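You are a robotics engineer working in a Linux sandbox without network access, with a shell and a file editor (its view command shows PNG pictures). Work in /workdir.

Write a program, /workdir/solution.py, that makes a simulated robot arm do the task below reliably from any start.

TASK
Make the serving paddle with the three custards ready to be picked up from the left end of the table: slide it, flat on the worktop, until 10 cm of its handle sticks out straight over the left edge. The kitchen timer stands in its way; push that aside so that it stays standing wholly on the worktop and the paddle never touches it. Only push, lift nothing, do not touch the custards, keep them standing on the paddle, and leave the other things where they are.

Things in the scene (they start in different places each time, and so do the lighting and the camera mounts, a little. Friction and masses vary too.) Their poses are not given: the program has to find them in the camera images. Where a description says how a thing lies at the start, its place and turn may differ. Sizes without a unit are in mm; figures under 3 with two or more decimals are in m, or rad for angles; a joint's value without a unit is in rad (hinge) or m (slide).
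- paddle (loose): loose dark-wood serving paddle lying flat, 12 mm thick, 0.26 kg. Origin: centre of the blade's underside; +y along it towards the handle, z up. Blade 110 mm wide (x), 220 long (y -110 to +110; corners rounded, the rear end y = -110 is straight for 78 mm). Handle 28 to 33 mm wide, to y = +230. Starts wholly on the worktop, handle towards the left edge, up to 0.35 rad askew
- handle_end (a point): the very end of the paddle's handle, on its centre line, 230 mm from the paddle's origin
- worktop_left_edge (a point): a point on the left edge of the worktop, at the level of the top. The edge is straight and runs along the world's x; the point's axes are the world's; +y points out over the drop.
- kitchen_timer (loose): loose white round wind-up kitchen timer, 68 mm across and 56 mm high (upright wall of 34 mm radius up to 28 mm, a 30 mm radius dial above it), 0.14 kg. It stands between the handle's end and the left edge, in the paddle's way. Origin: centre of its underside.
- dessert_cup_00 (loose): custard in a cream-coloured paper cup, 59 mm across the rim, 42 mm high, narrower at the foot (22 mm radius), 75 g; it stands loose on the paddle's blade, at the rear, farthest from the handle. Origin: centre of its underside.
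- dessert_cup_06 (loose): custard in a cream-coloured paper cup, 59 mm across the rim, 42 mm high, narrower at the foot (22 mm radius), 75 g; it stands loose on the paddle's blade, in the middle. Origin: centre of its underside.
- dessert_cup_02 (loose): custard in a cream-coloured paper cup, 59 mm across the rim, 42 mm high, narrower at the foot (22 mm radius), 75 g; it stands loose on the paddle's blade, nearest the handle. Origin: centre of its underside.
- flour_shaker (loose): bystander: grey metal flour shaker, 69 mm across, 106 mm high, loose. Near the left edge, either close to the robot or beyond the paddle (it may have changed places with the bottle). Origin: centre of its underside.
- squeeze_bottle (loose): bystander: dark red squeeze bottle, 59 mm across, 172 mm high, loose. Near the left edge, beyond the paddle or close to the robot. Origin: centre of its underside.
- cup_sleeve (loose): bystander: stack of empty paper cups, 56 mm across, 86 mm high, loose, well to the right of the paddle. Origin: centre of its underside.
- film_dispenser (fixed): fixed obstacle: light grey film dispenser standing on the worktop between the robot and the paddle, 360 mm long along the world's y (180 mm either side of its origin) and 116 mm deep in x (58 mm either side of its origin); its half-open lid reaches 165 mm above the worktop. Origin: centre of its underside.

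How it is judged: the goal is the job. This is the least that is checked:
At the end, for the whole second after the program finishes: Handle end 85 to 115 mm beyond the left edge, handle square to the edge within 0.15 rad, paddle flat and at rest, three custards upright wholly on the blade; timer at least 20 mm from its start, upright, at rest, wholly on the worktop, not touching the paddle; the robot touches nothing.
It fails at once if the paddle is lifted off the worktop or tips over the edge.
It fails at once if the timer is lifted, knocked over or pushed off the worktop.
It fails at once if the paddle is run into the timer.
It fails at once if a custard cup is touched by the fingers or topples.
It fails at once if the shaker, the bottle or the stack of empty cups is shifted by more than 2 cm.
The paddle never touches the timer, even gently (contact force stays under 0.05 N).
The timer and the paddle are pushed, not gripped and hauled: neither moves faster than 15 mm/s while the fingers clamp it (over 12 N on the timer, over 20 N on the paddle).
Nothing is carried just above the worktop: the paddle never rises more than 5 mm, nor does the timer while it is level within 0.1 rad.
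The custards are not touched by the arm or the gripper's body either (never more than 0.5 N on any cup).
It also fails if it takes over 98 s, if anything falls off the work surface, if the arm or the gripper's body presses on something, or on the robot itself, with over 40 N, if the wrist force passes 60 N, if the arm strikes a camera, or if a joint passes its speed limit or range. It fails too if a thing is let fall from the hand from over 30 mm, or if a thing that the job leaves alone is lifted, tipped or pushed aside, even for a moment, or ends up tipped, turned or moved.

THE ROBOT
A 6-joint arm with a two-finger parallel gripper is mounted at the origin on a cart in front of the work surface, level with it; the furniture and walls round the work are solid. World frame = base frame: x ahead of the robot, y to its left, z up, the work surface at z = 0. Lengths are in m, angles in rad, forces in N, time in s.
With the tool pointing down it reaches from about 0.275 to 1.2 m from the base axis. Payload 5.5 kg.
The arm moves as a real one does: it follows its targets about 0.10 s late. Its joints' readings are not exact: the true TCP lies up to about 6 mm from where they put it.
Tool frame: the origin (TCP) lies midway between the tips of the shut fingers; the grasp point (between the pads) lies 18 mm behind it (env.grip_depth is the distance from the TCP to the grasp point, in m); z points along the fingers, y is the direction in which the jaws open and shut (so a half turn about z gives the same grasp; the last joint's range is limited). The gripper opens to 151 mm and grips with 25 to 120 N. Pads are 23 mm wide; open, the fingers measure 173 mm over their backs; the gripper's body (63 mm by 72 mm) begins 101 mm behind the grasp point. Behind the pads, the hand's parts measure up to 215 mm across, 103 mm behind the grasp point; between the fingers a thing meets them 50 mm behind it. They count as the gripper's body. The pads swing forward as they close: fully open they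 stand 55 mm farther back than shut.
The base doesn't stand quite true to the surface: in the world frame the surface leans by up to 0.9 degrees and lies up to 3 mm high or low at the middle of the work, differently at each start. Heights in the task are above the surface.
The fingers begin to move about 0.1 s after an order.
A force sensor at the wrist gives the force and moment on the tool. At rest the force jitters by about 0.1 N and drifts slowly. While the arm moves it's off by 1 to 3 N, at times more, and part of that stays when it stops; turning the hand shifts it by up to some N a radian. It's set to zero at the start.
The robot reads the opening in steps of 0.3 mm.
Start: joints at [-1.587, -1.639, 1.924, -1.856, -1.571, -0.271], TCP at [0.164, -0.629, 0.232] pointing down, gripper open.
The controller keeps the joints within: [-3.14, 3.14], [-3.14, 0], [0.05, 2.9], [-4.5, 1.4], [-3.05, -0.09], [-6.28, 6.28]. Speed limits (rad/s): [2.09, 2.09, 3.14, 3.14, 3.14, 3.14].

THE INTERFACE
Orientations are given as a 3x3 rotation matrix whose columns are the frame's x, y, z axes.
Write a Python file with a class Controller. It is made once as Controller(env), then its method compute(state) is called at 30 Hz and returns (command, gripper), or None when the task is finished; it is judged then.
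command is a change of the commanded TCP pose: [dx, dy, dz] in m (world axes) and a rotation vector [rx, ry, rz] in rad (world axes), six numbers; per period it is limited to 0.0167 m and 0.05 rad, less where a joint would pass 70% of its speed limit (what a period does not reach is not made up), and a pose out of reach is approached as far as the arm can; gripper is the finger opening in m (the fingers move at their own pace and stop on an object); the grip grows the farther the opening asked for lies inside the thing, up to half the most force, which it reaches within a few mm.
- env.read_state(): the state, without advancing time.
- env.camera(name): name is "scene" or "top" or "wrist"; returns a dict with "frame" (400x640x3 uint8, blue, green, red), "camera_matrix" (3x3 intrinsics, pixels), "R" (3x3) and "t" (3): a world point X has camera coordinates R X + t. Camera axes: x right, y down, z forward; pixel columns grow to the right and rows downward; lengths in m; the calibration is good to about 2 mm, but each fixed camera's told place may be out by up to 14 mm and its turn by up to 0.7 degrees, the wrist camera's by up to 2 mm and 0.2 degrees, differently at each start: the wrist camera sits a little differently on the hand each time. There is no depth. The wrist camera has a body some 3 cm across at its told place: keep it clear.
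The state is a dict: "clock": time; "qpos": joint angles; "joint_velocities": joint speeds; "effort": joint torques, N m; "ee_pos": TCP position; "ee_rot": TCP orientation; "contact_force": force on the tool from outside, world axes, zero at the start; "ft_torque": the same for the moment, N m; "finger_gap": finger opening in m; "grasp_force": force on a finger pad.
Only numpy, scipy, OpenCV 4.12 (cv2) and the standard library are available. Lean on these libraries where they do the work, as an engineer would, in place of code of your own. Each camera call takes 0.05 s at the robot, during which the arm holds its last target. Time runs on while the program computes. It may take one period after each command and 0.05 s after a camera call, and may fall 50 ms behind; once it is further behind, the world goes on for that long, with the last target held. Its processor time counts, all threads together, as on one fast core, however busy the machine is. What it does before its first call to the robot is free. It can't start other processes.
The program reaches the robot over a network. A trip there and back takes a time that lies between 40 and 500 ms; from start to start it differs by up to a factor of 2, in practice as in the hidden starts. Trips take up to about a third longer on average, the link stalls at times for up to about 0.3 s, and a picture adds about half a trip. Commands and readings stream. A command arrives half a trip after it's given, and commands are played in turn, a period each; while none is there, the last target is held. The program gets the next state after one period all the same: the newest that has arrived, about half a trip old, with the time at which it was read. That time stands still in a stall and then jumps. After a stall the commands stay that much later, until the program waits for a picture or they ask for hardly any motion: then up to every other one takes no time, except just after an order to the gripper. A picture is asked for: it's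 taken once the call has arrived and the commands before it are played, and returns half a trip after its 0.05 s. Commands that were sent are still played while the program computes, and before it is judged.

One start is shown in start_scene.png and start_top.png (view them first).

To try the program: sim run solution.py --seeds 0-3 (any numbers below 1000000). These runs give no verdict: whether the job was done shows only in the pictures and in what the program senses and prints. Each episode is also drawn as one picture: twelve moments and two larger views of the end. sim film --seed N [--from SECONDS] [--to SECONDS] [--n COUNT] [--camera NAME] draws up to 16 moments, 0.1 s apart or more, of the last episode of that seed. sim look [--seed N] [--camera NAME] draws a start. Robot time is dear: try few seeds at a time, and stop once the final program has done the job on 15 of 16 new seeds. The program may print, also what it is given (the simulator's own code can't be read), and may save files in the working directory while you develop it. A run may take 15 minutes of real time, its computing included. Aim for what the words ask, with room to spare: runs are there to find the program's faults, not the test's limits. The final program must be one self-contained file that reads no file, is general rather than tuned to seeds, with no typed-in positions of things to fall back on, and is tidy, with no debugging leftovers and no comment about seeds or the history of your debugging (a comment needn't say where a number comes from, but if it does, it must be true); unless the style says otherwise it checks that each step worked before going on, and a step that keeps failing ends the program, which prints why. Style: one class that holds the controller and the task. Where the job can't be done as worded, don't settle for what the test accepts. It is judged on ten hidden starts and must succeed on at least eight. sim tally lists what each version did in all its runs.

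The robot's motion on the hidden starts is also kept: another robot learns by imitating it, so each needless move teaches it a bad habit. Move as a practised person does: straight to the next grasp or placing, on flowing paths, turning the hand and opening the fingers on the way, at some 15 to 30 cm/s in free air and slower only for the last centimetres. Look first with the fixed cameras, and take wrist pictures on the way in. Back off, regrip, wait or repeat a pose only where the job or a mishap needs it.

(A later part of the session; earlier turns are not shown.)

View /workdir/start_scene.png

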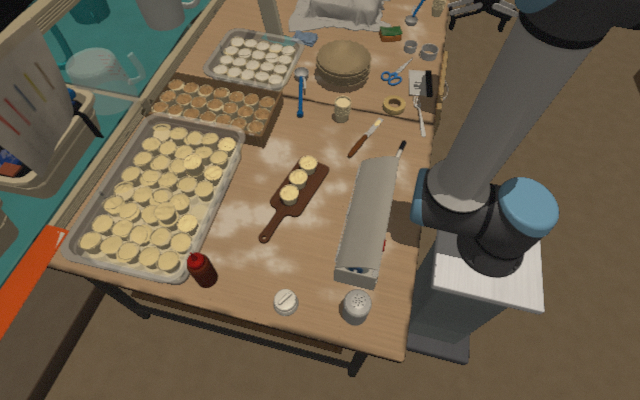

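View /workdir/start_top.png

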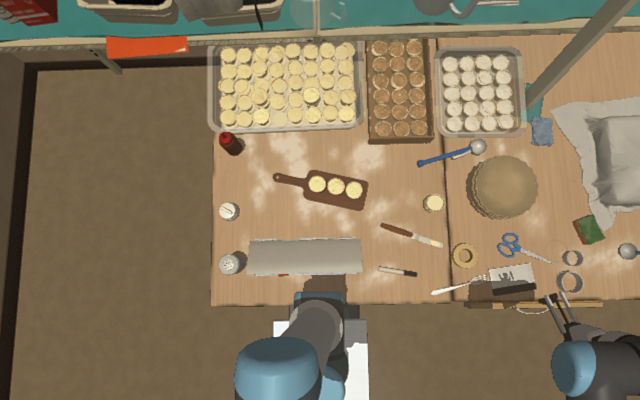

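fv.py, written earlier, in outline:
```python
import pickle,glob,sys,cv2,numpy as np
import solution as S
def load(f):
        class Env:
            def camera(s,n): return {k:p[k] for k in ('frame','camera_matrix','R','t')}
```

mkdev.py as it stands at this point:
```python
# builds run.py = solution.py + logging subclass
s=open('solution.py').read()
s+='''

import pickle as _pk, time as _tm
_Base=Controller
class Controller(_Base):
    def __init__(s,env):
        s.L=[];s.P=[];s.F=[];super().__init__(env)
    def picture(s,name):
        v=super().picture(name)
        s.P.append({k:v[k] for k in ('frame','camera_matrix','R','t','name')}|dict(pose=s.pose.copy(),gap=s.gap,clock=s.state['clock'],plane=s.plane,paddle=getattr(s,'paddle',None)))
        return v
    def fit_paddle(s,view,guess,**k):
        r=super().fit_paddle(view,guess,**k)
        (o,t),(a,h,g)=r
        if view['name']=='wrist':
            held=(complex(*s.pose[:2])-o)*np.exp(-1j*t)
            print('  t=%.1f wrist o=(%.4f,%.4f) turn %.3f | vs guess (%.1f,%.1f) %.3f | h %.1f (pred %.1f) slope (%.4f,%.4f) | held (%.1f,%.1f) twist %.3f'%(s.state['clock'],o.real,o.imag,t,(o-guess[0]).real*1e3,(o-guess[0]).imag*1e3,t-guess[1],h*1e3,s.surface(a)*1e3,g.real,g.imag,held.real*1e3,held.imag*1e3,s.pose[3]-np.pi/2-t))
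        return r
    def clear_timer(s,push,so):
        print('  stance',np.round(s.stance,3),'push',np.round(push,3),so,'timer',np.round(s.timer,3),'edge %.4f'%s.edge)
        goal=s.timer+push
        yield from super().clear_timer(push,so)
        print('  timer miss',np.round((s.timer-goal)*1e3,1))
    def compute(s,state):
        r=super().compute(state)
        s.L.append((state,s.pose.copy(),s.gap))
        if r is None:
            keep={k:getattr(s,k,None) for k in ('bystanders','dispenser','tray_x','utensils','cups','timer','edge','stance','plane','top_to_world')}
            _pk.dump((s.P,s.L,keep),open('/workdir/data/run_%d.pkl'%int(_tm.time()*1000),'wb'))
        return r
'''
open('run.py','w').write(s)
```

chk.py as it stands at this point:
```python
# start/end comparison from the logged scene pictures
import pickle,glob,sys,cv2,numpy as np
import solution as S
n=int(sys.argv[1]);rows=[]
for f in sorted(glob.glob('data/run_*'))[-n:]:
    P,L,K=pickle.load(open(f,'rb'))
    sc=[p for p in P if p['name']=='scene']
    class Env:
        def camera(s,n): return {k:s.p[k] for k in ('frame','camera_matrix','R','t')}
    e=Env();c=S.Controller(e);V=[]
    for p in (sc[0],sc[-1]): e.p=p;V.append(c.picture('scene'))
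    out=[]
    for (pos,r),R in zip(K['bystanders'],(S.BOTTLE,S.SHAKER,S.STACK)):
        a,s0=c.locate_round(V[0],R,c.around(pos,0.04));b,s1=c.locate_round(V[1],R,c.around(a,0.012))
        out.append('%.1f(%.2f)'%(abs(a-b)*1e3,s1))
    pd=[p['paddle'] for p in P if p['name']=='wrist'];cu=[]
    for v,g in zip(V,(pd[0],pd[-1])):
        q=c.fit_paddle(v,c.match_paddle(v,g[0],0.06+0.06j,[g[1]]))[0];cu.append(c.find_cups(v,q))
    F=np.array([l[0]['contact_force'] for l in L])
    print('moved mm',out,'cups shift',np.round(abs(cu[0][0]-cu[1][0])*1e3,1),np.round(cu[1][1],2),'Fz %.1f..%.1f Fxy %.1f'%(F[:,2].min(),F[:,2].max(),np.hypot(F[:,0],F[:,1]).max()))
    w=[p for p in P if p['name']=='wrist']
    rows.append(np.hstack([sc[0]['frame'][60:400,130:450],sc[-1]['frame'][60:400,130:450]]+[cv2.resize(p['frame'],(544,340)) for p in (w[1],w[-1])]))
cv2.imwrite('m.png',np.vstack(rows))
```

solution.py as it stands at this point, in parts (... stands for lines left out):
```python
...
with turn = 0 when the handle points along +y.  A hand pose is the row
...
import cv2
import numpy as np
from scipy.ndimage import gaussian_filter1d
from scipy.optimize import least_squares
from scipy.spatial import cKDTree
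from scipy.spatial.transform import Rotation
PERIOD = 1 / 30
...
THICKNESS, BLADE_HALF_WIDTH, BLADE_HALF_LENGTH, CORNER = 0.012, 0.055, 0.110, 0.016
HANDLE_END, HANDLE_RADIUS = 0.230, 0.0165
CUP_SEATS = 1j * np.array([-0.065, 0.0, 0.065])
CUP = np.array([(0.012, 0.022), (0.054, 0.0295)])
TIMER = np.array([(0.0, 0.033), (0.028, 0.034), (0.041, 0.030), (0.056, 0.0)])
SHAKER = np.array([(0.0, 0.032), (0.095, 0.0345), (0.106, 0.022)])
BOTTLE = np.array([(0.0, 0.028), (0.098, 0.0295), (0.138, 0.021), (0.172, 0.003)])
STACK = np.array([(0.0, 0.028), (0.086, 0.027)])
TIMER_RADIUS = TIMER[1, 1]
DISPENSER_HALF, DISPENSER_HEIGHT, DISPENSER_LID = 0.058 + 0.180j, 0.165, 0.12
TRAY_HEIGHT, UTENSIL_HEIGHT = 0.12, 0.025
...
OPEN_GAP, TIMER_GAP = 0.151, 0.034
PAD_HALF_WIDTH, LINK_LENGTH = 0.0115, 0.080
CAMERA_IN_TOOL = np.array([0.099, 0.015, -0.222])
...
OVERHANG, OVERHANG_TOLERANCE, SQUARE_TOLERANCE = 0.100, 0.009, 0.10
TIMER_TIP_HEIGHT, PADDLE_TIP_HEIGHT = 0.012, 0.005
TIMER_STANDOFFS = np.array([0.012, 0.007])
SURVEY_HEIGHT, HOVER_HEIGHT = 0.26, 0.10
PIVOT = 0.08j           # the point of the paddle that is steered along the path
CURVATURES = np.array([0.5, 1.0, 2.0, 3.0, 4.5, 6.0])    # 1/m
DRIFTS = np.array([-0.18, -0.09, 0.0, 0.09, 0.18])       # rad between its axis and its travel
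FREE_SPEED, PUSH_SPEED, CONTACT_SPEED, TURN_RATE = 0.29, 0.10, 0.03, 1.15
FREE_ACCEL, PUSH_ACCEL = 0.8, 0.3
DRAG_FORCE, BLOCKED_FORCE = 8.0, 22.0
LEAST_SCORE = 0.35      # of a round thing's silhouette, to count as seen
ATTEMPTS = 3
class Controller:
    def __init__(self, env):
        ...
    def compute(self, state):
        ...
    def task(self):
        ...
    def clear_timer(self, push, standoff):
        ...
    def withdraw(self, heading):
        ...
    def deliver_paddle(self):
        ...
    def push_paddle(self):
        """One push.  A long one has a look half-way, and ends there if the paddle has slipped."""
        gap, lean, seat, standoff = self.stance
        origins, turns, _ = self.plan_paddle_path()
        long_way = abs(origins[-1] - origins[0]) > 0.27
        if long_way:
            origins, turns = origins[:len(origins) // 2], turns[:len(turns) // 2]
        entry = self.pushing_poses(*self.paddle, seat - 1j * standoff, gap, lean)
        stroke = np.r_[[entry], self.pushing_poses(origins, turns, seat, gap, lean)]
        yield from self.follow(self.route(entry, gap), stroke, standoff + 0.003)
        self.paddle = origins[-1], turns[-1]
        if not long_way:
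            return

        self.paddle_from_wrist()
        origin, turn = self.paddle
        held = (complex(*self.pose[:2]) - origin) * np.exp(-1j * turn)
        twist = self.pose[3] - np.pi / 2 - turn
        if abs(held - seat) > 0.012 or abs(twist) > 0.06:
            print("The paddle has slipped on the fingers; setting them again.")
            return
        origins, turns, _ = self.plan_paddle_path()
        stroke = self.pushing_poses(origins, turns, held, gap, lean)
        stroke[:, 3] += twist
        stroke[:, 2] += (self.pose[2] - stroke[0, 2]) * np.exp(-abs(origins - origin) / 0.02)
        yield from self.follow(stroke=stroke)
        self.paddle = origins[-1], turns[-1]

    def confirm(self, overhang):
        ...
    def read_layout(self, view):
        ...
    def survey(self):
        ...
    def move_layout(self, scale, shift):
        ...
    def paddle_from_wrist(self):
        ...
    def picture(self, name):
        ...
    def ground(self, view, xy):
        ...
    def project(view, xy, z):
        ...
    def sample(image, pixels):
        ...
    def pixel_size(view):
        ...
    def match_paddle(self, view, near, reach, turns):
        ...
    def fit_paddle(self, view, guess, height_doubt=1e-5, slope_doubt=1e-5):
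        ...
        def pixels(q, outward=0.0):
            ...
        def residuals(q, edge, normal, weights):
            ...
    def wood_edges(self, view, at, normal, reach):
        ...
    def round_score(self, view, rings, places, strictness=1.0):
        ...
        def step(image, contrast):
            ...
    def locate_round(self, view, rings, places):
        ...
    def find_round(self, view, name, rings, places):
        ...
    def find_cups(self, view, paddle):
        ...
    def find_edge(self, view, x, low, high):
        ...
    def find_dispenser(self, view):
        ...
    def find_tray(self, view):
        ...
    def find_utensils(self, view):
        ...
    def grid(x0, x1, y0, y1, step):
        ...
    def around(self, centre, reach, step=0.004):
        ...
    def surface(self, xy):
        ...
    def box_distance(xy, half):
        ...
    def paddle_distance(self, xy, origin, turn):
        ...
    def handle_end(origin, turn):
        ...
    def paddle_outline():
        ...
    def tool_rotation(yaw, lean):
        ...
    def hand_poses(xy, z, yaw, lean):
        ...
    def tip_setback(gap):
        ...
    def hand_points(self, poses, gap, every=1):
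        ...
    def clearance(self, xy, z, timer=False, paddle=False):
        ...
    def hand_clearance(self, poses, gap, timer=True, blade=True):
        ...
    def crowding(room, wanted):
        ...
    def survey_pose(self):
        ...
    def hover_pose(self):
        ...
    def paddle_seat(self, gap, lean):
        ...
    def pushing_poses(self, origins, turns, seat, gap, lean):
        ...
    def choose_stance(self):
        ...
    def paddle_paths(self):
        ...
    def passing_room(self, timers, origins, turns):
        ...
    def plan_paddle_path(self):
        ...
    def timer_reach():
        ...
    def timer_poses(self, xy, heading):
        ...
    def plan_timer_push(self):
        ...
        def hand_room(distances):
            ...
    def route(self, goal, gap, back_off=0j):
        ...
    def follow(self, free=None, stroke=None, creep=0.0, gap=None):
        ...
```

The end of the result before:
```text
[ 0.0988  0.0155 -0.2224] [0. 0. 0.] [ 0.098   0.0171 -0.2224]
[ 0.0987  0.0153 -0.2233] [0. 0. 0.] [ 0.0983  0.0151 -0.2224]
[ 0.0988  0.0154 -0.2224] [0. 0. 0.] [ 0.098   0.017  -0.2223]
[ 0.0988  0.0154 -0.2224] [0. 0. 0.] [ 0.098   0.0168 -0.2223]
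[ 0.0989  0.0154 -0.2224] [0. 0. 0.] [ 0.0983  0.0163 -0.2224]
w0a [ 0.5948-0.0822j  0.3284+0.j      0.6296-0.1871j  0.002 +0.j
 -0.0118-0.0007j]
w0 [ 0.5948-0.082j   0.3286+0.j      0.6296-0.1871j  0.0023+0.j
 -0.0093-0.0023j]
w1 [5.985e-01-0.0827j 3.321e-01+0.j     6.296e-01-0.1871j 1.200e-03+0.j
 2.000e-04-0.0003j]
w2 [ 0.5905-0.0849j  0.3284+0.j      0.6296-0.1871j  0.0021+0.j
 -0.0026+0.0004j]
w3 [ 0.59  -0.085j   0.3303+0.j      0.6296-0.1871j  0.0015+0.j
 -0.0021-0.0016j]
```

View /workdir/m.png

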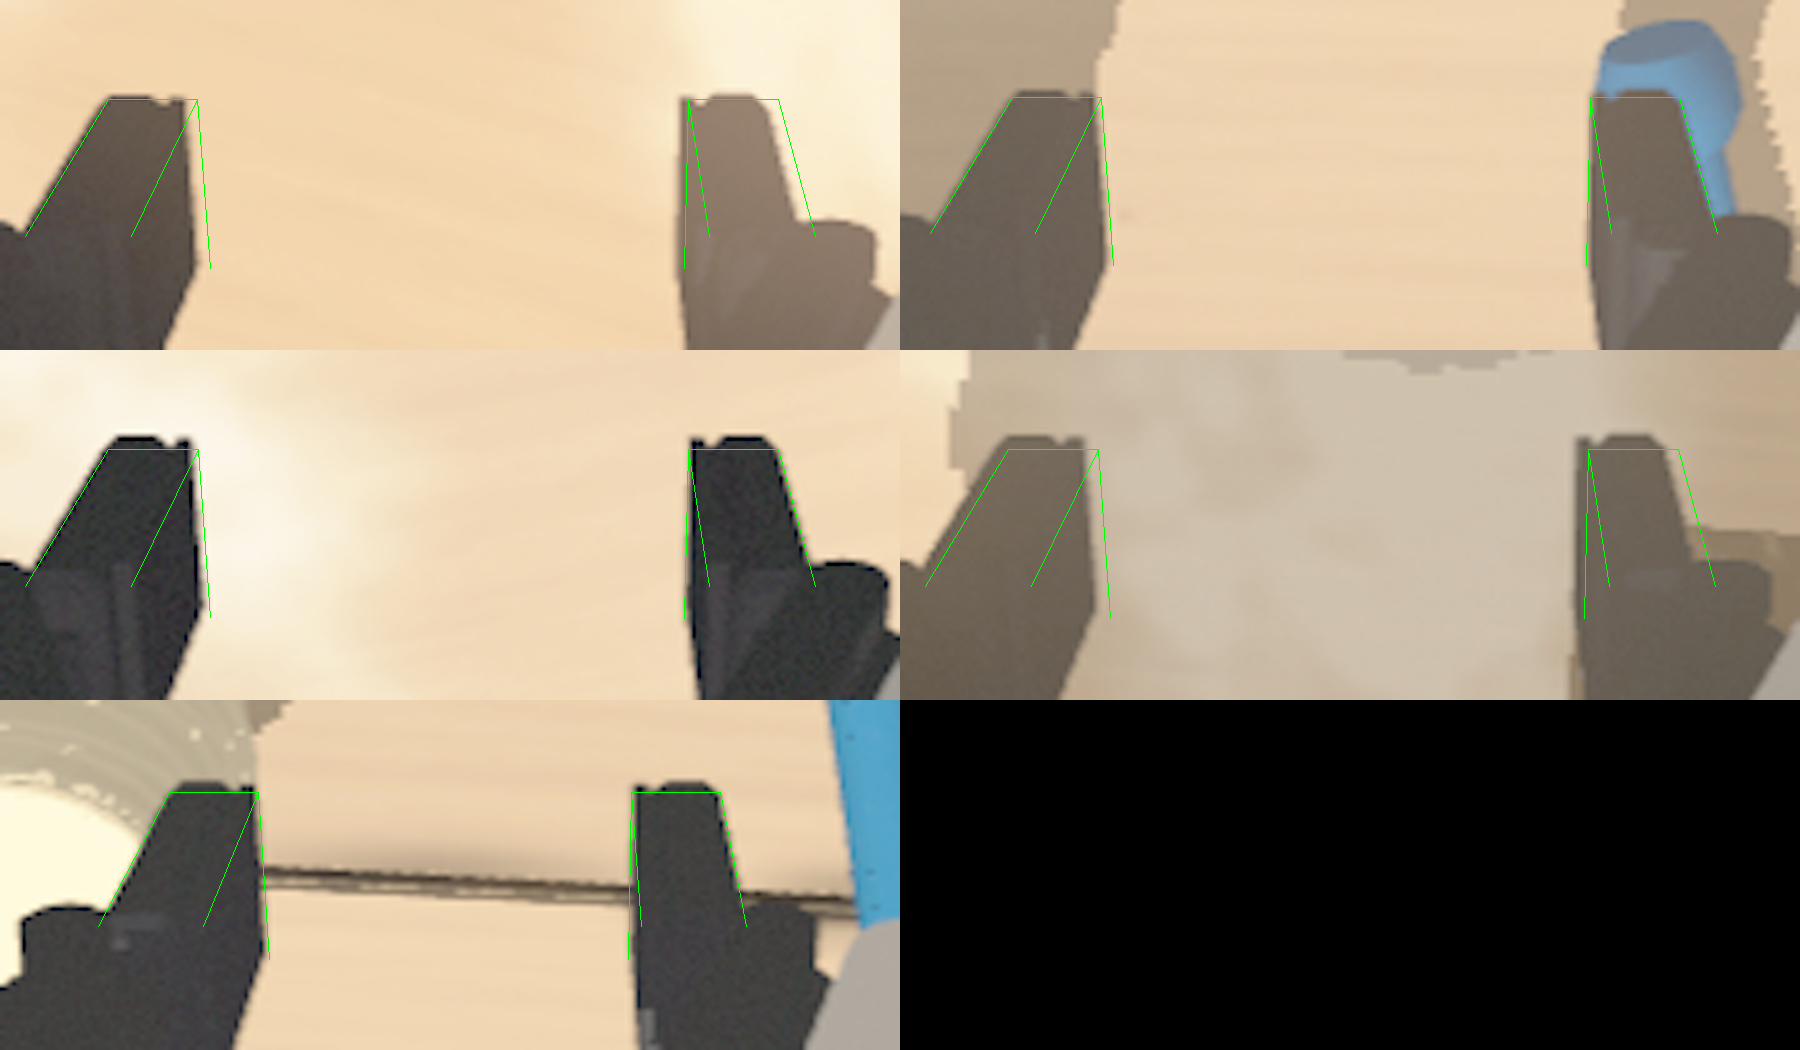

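```bash
cd /workdir; sed -i 's/origins\[0\]) > 0.27/origins[0]) > 0.22/' solution.py
python3 - <<'E'
s=open('mkdev.py').read()
s=s.replace("        if r is None:\n","        if r is None:\n            s.picture('top')\n");open('mkdev.py','w').write(s)
s=open('chk.py').read()
s=s.replace("    pd=[p","""    T=[]
    for p in [p for p in P if p['name']=='top'][::1]: e.p=p;T.append(c.picture('top'))
    a,_=c.locate_round(T[0],S.STACK,c.around(K['bystanders'][2][0],0.04));b,s1=c.locate_round(T[-1],S.STACK,c.around(a,0.012));out[2]='%.1f(%.2f)'%(abs(a-b)*1e3,s1)
    try:
        g=P[-1]['paddle'];q=c.fit_paddle(T[-1],c.match_paddle(T[-1],g[0],0.04+0.04j,[g[1]]))[0];en=c.handle_end(*q)
        out.append('TOP overhang %.0f turn %.3f'%((en.imag-c.find_edge(T[-1],en.real,K['edge']-0.04,K['edge']+0.04))*1e3,q[1]))
    except RuntimeError as ex: out.append('top n/a')
    pd=[p""").replace("cv2.resize(p['frame'],(544,340)) for p in (w[1],w[-1])]","cv2.resize(w[1]['frame'],(544,340)),cv2.resize(P[-1]['frame'][90:320,150:480],(488,340))]")
open('chk.py','w').write(s)
E
cat > traj.py <<'E'
import pickle,glob,sys,cv2,numpy as np
rows=[]
for f in sorted(glob.glob('data/run_*'))[-int(sys.argv[1]):]:
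    P,L,K=pickle.load(open(f,'rb'))
    t=np.array([l[0]['clock'] for l in L]);p=np.array([l[0]['ee_pos'] for l in L]);g=np.array([l[0]['finger_gap'] for l in L]);yaw=np.array([l[1][3] for l in L])
    t,i=np.unique(t,return_index=True);p=p[i];g=g[i];yaw=yaw[i];v=np.linalg.norm(np.gradient(p,t,axis=0),axis=1)
    im=np.full((300,1900,3),255,np.uint8)
    def pl(x,y,c): cv2.polylines(im,[np.c_[x,y].astype(np.int32)],False,c,1,cv2.LINE_AA)
    pl(t*38,280-v*800,(0,0,255));pl(t*38,280-p[:,2]*800,(255,0,0));pl(t*38,280-g*800,(0,160,0));pl(t*38,170-yaw*50,(0,160,200))
    for s in range(22): cv2.line(im,(s*38,280),(s*38,290),(0,0,0))
    pl(1050-p[:,1]*500,290-(p[:,0]-0.15)*450,(0,0,0));pl(1600-p[:,1]*500,280-p[:,2]*500,(0,0,0))
    rows.append(im)
cv2.imwrite('m2.png',np.vstack(rows))
E
python3 mkdev.py; sim run run.py --seeds 46,110,14,92 | grep -v drawn; python3 chk.py 4; python3 traj.py 6
```

View /workdir/m.png

View /workdir/m2.png

```text
seed 46: ran (20.59 s, 0.14 s of it while the program computed)
  peaks (forces smoothed over 0.04 s; joint_speed as a share of its limit): {'wrist_N': 6.28, 'joint_speed': 0.48}
  printed:
      t=3.9 wrist o=(0.6109,-0.2503) turn 0.097 | vs guess (1.3,1.0) 0.008 | h 8.7 (pred 0.0) slope (0.0093,0.0106) | held (2.9,350.7) twist -1.668
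      stance [0.046+0.j    0.3  +0.j    0.008-0.124j 0.005+0.j   ] push (-0.077+0.059j) 0.012 timer (0.546+0.225j) edge 0.3701
    Timer pushed 85 mm; the paddle will pass it by 30 mm.
      timer miss (10.9-5.9j)
      t=10.2 wrist o=(0.5997,-0.2523) turn 0.098 | vs guess (-11.2,-2.1) 0.001 | h 4.9 (pred 8.8) slope (0.0039,0.0072) | held (19.2,-128.2) twist -0.001
      t=14.6 wrist o=(0.5879,-0.0084) turn 0.001 | vs guess (1.0,7.2) 0.001 | h 2.6 (pred 6.5) slope (0.0043,-0.0025) | held (6.8,-131.4) twist -0.001
      t=18.6 wrist o=(0.5868,0.2337) turn 0.000 | vs guess (-1.0,-4.3) 0.000 | h 0.0 (pred 1.9) slope (0.0024,-0.0035) | held (8.9,-124.9) twist -0.000
    Handle 96 mm over the edge (scene camera: 81 mm), +0.000 rad from square.
    Stopped: the paddle does not lie as asked
seed 110: ran (18.29 s, 0.09 s of it while the program computed)
  peaks (forces smoothed over 0.04 s; joint_speed as a share of its limit): {'wrist_N': 3.16, 'joint_speed': 0.34}
  printed:
      t=3.8 wrist o=(0.6300,-0.0381) turn 0.011 | vs guess (1.3,1.7) 0.012 | h 3.2 (pred 0.0) slope (0.0213,0.0284) | held (-93.9,146.7) twist -1.581
      stance [0.06 +0.j    0.   +0.j    0.   -0.122j 0.009+0.j   ] push (-0.024+0.041j) 0.012 timer (0.478+0.251j) edge 0.3686
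    Timer pushed 42 mm; the paddle will pass it by 82 mm.
      timer miss (1.1-5.8j)
      t=10.0 wrist o=(0.6271,-0.0380) turn 0.014 | vs guess (-2.9,0.1) 0.003 | h 5.6 (pred 3.3) slope (0.0211,0.0239) | held (2.4,-130.7) twist -0.003
      t=13.3 wrist o=(0.6258,0.0958) turn 0.017 | vs guess (0.6,0.0) 0.002 | h 5.0 (pred 8.7) slope (0.0208,0.0164) | held (-0.9,-121.5) twist -0.002
      t=16.4 wrist o=(0.6236,0.2399) turn -0.003 | vs guess (-0.6,1.3) -0.003 | h 7.0 (pred 7.3) slope (0.0230,0.0130) | held (0.9,-131.8) twist 0.003
    Handle 101 mm over the edge (scene camera: 90 mm), -0.003 rad from square.
    Done.
seed 14: ran (18.25 s, 0.12 s of it while the program computed)
  peaks (forces smoothed over 0.04 s; joint_speed as a share of its limit): {'wrist_N': 3.77, 'joint_speed': 0.32}
  printed:
      t=3.9 wrist o=(0.5306,-0.0688) turn 0.264 | vs guess (-1.7,0.2) 0.001 | h 3.1 (pred 0.0) slope (0.0081,0.0013) | held (88.8,172.6) twist -1.834
      stance [0.06 +0.j    0.   +0.j    0.   -0.122j 0.009+0.j   ] push (0.024+0.041j) 0.012 timer (0.65+0.257j) edge 0.3789
    Timer pushed 46 mm; the paddle will pass it by 77 mm.
      timer miss (-0.1-1.8j)
      t=9.1 wrist o=(0.5269,-0.0686) turn 0.265 | vs guess (-3.7,0.3) 0.002 | h 3.6 (pred 3.1) slope (0.0081,-0.0009) | held (3.3,-131.7) twist -0.002
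      t=12.9 wrist o=(0.5029,0.0844) turn -0.000 | vs guess (0.6,0.8) -0.000 | h 1.9 (pred 3.0) slope (0.0085,-0.0060) | held (-0.5,-122.3) twist 0.000
      t=16.1 wrist o=(0.5027,0.2494) turn -0.000 | vs guess (-0.3,0.2) -0.000 | h 1.2 (pred 0.9) slope (0.0098,-0.0041) | held (0.3,-130.7) twist 0.000
    Handle 100 mm over the edge (scene camera: 99 mm), -0.000 rad from square.
    Done.
seed 92: ran (21.42 s, 0.15 s of it while the program computed)
  peaks (forces smoothed over 0.04 s; joint_speed as a share of its limit): {'wrist_N': 2.07, 'joint_speed': 0.32}
  printed:
      t=4.0 wrist o=(0.6491,-0.2743) turn -0.103 | vs guess (1.3,-1.8) 0.019 | h 5.7 (pred 0.0) slope (-0.0017,0.0078) | held (-91.3,395.0) twist -1.468
      stance [0.032+0.j    0.   +0.j    0.01 -0.122j 0.009+0.j   ] push (-0.067-0.028j) 0.012 timer (0.57+0.124j) edge 0.3762
    Timer pushed 71 mm; the paddle will pass it by 35 mm.
      timer miss (2.7-1.9j)
      t=10.4 wrist o=(0.6417,-0.2730) turn -0.106 | vs guess (-7.4,1.3) -0.002 | h 4.2 (pred 5.7) slope (0.0006,0.0094) | held (17.8,-131.0) twist 0.002
      t=15.1 wrist o=(0.6567,-0.0182) turn 0.145 | vs guess (0.2,2.2) -0.001 | h 5.0 (pred 6.6) slope (0.0025,0.0042) | held (9.7,-123.7) twist 0.001
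      t=19.5 wrist o=(0.6128,0.2479) turn 0.001 | vs guess (-0.4,0.4) 0.001 | h 4.1 (pred 5.9) slope (0.0038,0.0044) | held (10.3,-130.9) twist -0.001
    Handle 100 mm over the edge (scene camera: 96 mm), +0.001 rad from square.
    Done.
4 run
moved mm ['0.0(0.70)', '0.5(0.85)', '0.5(0.84)', 'TOP overhang 92 turn -0.026'] cups shift [2.  1.  0.6] [0.86 0.85 0.97] Fz -2.2..2.1 Fxy 5.5
moved mm ['0.0(0.67)', '0.0(0.85)', '0.5(0.79)', 'TOP overhang 105 turn -0.007'] cups shift [1.7 4.9 3.2] [0.71 0.71 0.88] Fz -2.3..3.1 Fxy 3.9
moved mm ['0.0(0.87)', '0.7(0.91)', '1.1(0.92)', 'TOP overhang 101 turn -0.021'] cups shift [2.1 3.7 0.8] [0.83 0.81 0.99] Fz -2.2..2.7 Fxy 5.1
moved mm ['1.1(0.73)', '0.5(0.82)', '2.5(0.81)', 'TOP overhang 109 turn 0.005'] cups shift [6.  1.1 2.4] [0.67 0.71 0.78] Fz -3.7..5.8 Fxy 4.2
```

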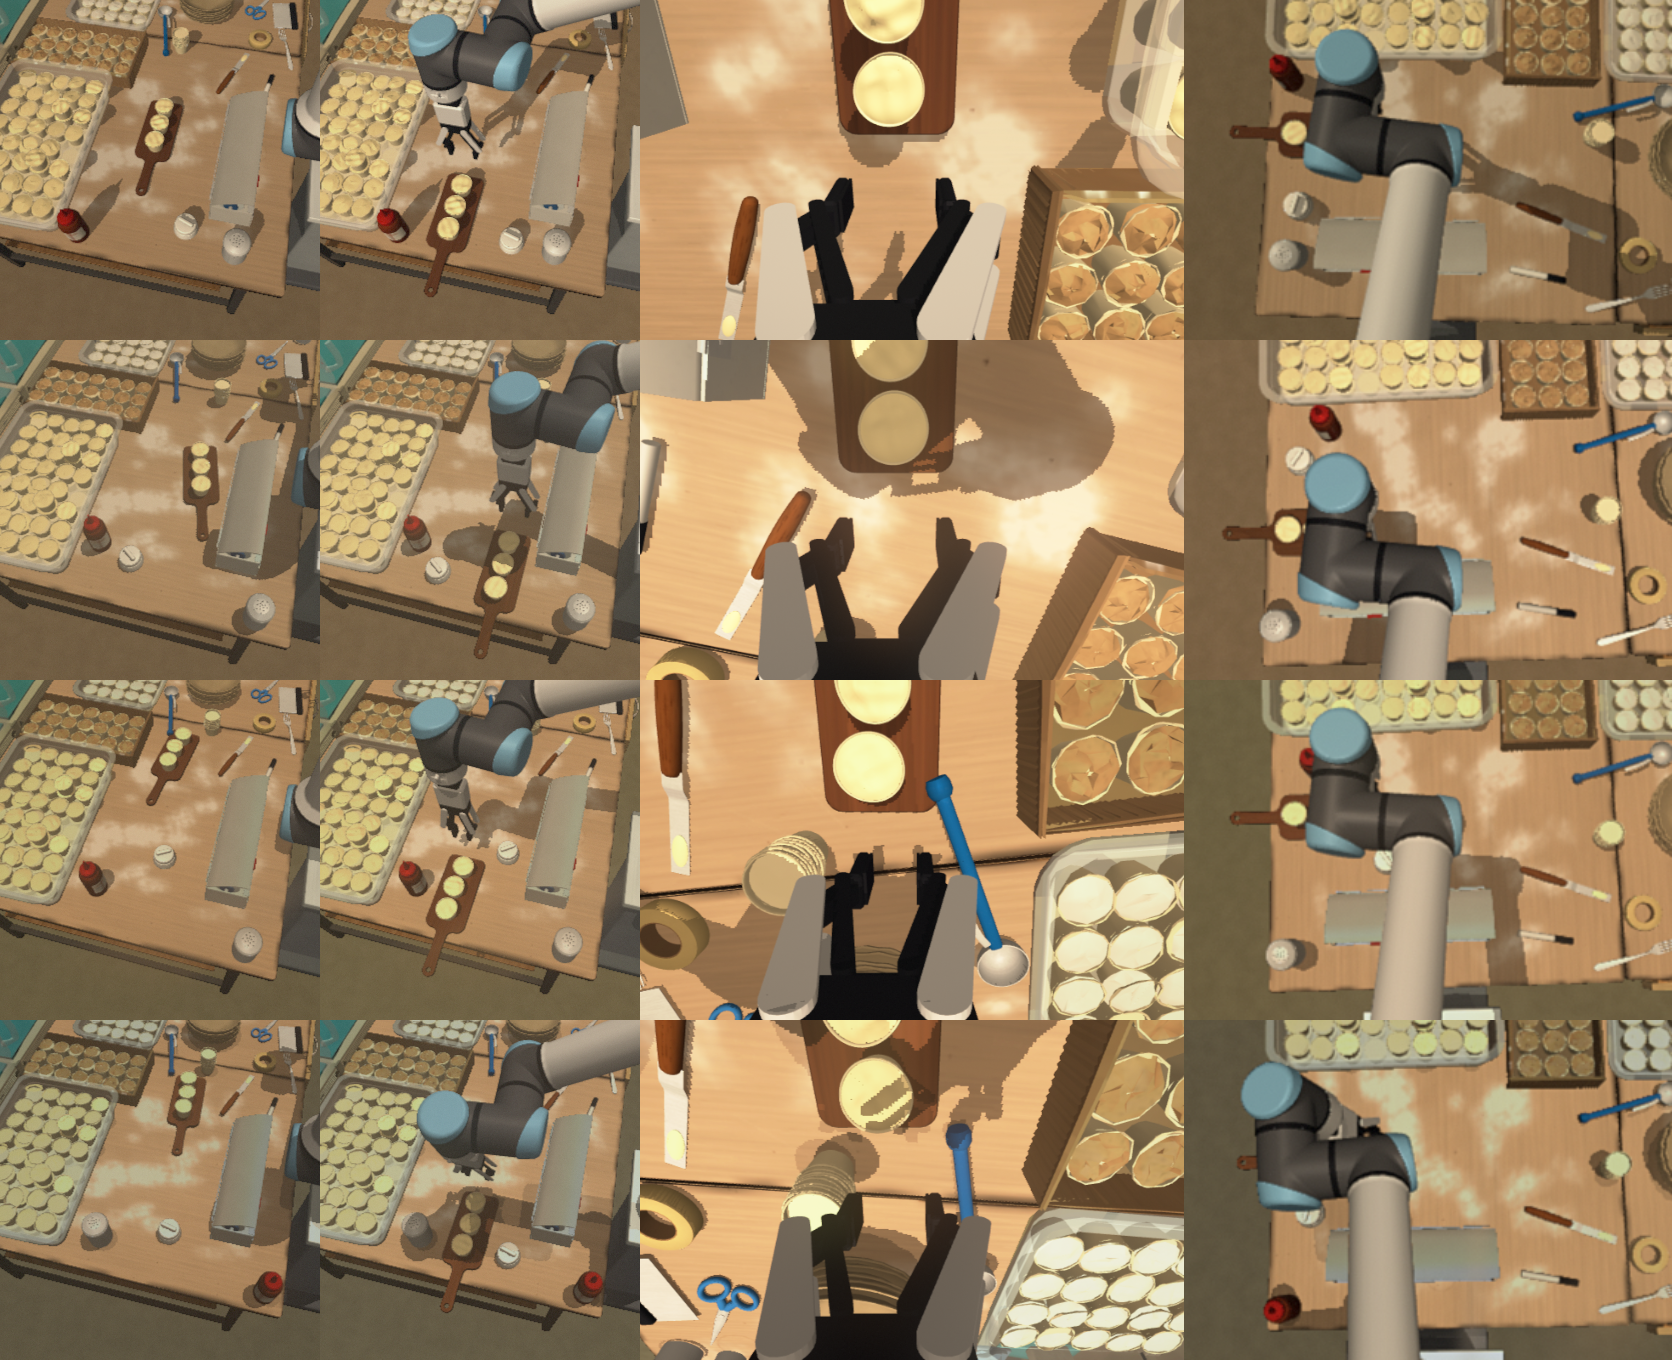

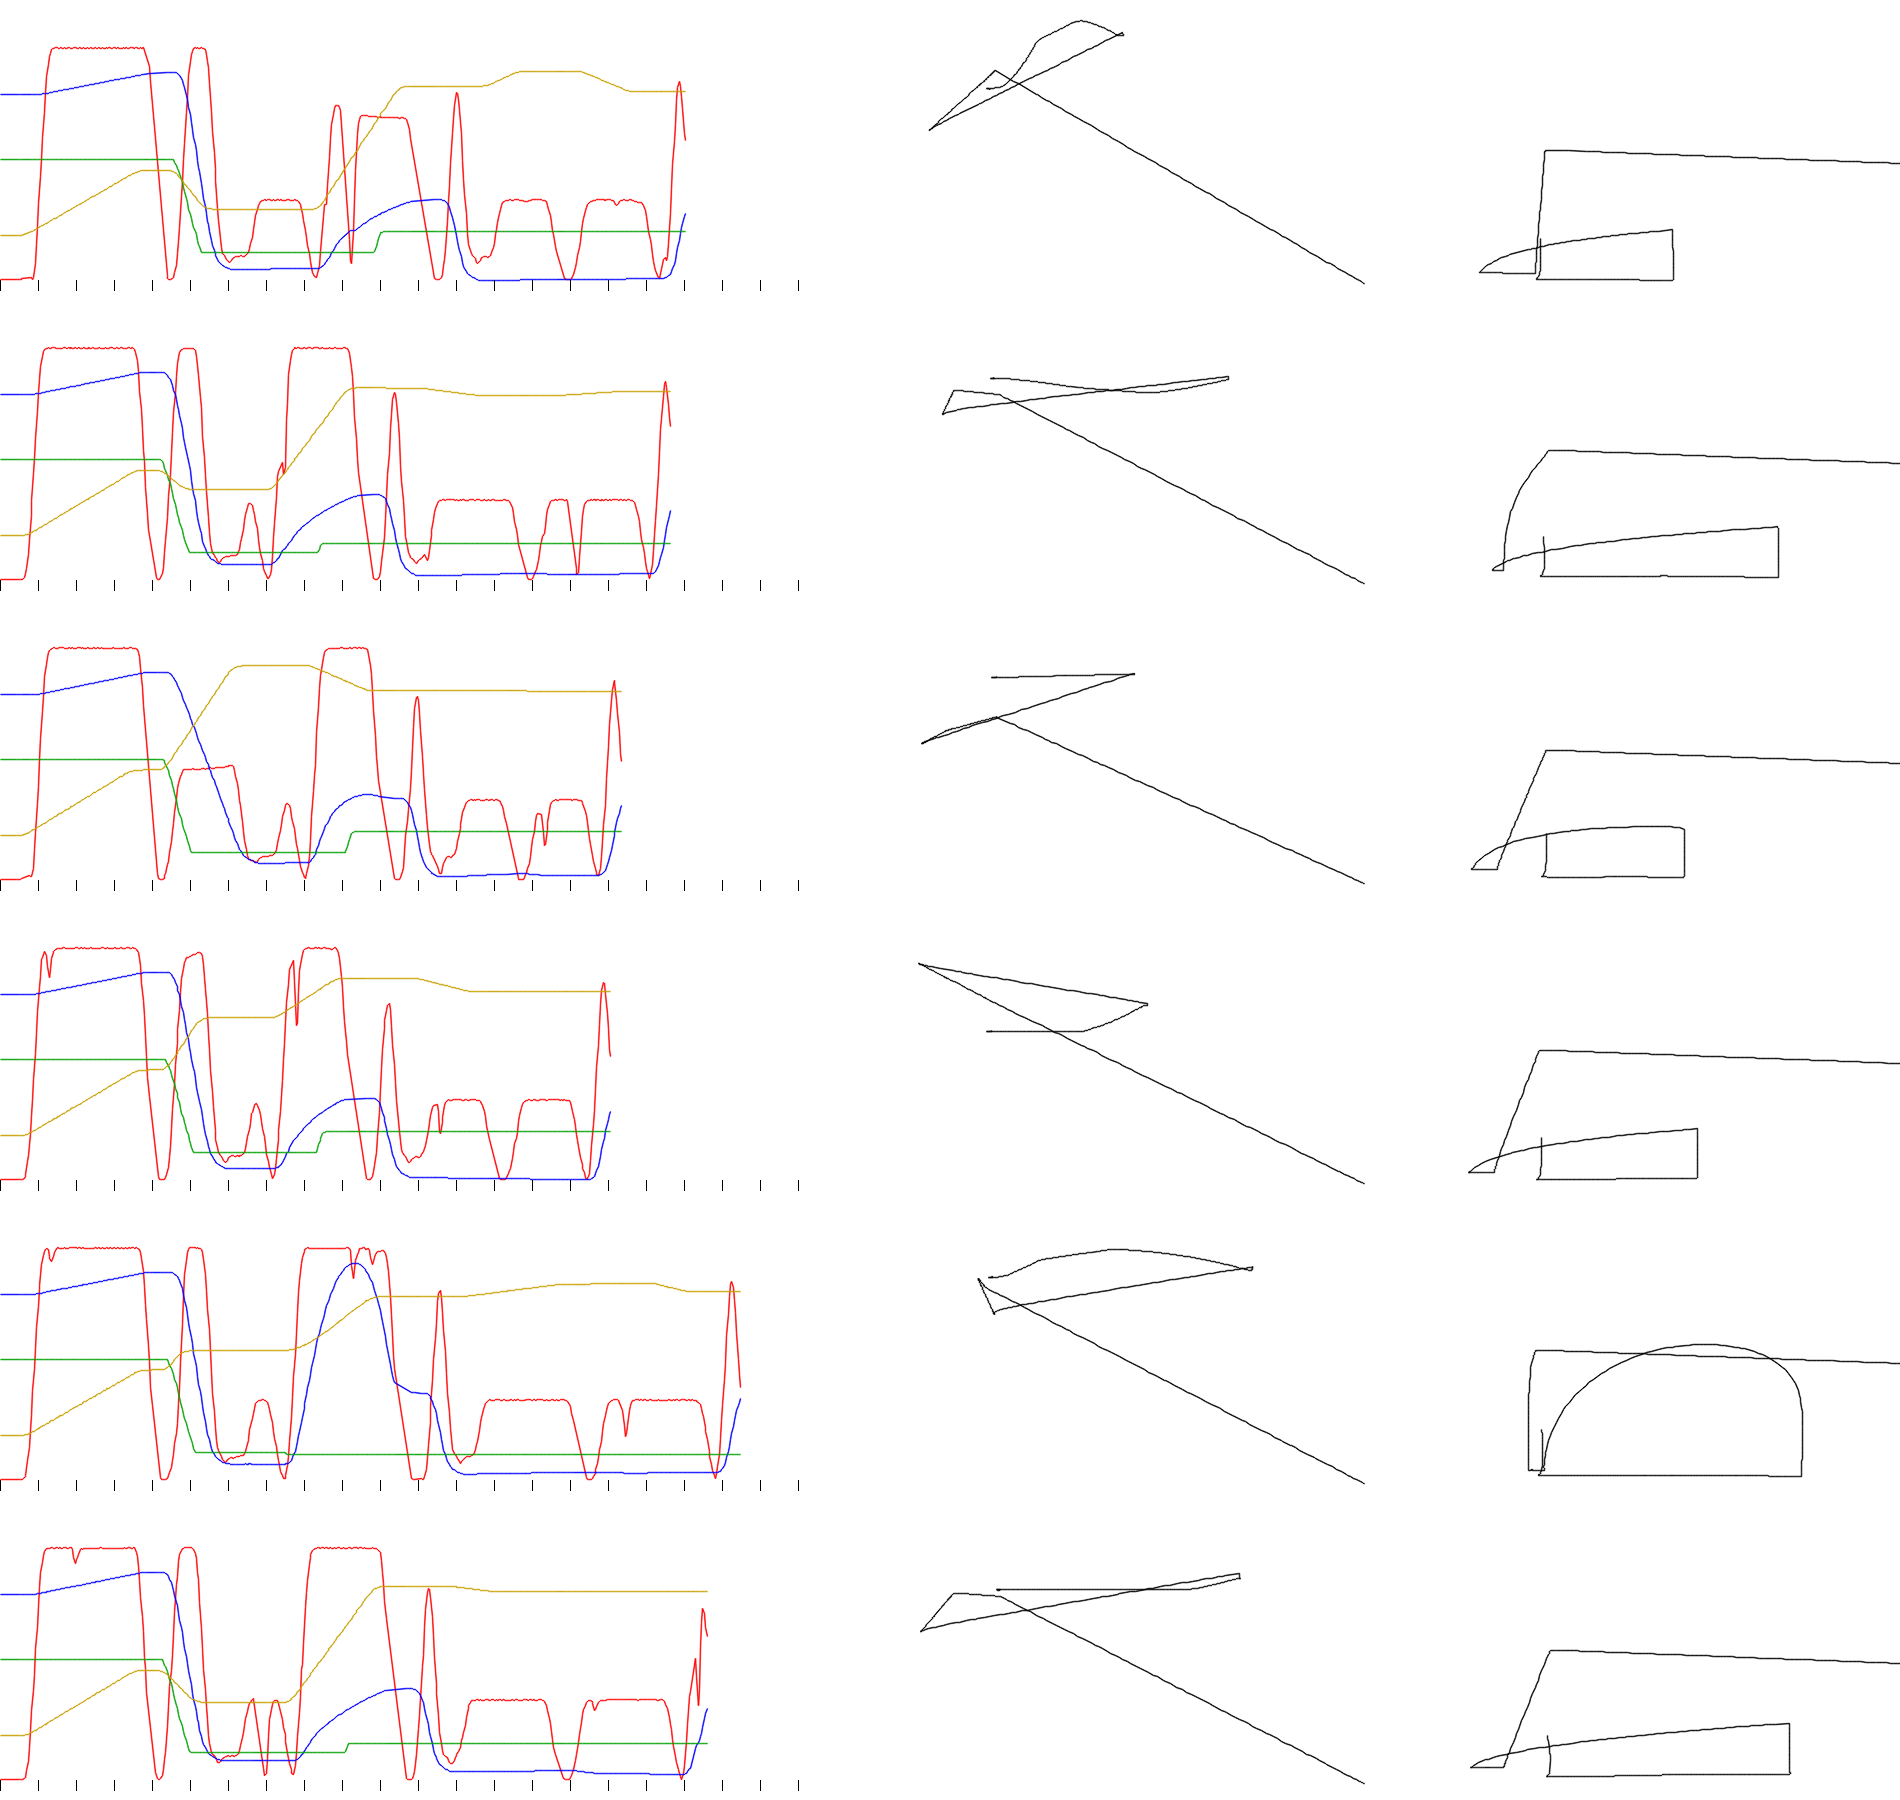

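```bash
cd /workdir; cat > sl.py <<'E'
import glob,cv2,numpy as np,pickle,sys
import solution as S
from fv import load
for f in sorted(glob.glob('data/run_*')):
    W=load(f)
    if len(W)!=4: continue
    R=[]
    for i,(c,v,p) in enumerate(W):
        g=p['paddle']
        if i==0: g=c.match_paddle(v,g[0],0.05+0.05j,[g[1]])
        for _ in range(2):
            g,c.plane=c.fit_paddle(v,g,height_doubt=0.01,slope_doubt=0.03)
        R.append((g,c.plane,c.pose[4]))
    h=[r[1][1]*1e3 for r in R];y=[r[1][0].imag for r in R]
    print('lean %.1f'%R[1][2],'h',np.round(h,1),'y',np.round(y,2),'slope y',np.round([r[1][2].imag*1e3 for r in R],1),'x',np.round([r[1][2].real*1e3 for r in R],0),'actual hover-end %.1f'%((h[3]-h[1])/(y[3]-y[1])), 'survey h at origin %.1f'%(h[0]+110*R[0][1][2].imag))
E
python3 sl.py; cat > fv2.py <<'E'
import glob,cv2,numpy as np
from fv import load
ims=[]
for f in sorted(glob.glob('data/run_*'))[2:]:
    W=load(f)
    for i in (0,1):
        c,v,p=W[i];we=c.wood_edges;last={}
        def spy(*a):
            r=we(*a);last['a']=a;last['r']=r;return r
        c.wood_edges=spy;g=p['paddle']
        if i==0: g=c.match_paddle(v,g[0],0.05+0.05j,[g[1]])
        for _ in range(2): g,c.plane=c.fit_paddle(v,g,height_doubt=0.01,slope_doubt=0.03)
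        at,n=last['a'][1:3];e,ok=last['r'];off=(300+20j,170)[i];w=(340,160)[i];off=(300+20j,215)[i]
        im=cv2.resize(v['frame'][int(off.imag):int(off.imag)+200,int(off.real):int(off.real)+w],None,fx=1.9,fy=1.9,interpolation=cv2.INTER_CUBIC)
        for a,nn,mm,o in zip(at,n,((e-at)*n.conj()).real,ok):
            if o:
                a=(a-off)*1.9+0.45+0.45j;b=a+nn*mm*30;cv2.line(im,(int(a.real),int(a.imag)),(int(b.real),int(b.imag)),(0,255,0))
        ims.append(im)
while len(ims)%4: ims.append(ims[len(ims)%2]*0)
cv2.imwrite('m.png',np.vstack([np.hstack(ims[i:i+4]) for i in range(0,len(ims),4)]))
E
python3 fv2.py
```

View /workdir/m.png

```text
lean 0.0 h [2.6 1.9 2.  1.9] y [-0.19 -0.19 -0.03  0.14] slope y [-2.3 -2.  -6.3  1.2] x [ -2. -11. -11. -12.] actual hover-end -0.1 survey h at origin 2.3
lean 0.0 h [6.7 6.6 6.7 5.1] y [-0.17 -0.17 -0.02  0.14] slope y [  3.9  -6.3 -13.4  -9.1] x [ 8. 10.  8. 12.] actual hover-end -4.8 survey h at origin 7.1
lean 0.0 h [ 0.6 -0.7  1.3  2.4] y [-0.12 -0.13  0.02  0.14] slope y [ 8.1 24.3 13.4 25.8] x [-10. -11.   8. -12.] actual hover-end 11.5 survey h at origin 1.5
lean 0.3 h [9.2 0.7 1.2 2.7] y [-0.34 -0.34 -0.11  0.14] slope y [19.7  6.4  1.6  5. ] x [92.  5. 17. 12.] actual hover-end 4.3 survey h at origin 11.4
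lean 0.0 h [0.5 6.9 6.8 8. ] y [-0.15 -0.15 -0.01  0.13] slope y [51.4  5.4 -9.4 -1.8] x [35. 21. 35. 32.] actual hover-end 4.2 survey h at origin 6.2
lean 0.0 h [3.5 3.9 2.1 1. ] y [-0.17 -0.17 -0.03  0.14] slope y [-1.4 -7.  -8.4 -0.8] x [11.  8. 12. 15.] actual hover-end -9.3 survey h at origin 3.3
lean 0.0 h [2.7 4.7 5.9 4.6] y [-0.38 -0.38 -0.13  0.14] slope y [22.4  8.5  2.9  6.7] x [32. 17. 28. 29.] actual hover-end -0.3 survey h at origin 5.2
lean 0.3 h [17.9  5.2  4.3  0.2] y [-0.36 -0.36 -0.12  0.12] slope y [ 13.   -3.6 -10.1  -8.7] x [100.  -3.  79.   1.] actual hover-end -10.2 survey h at origin 19.3
```

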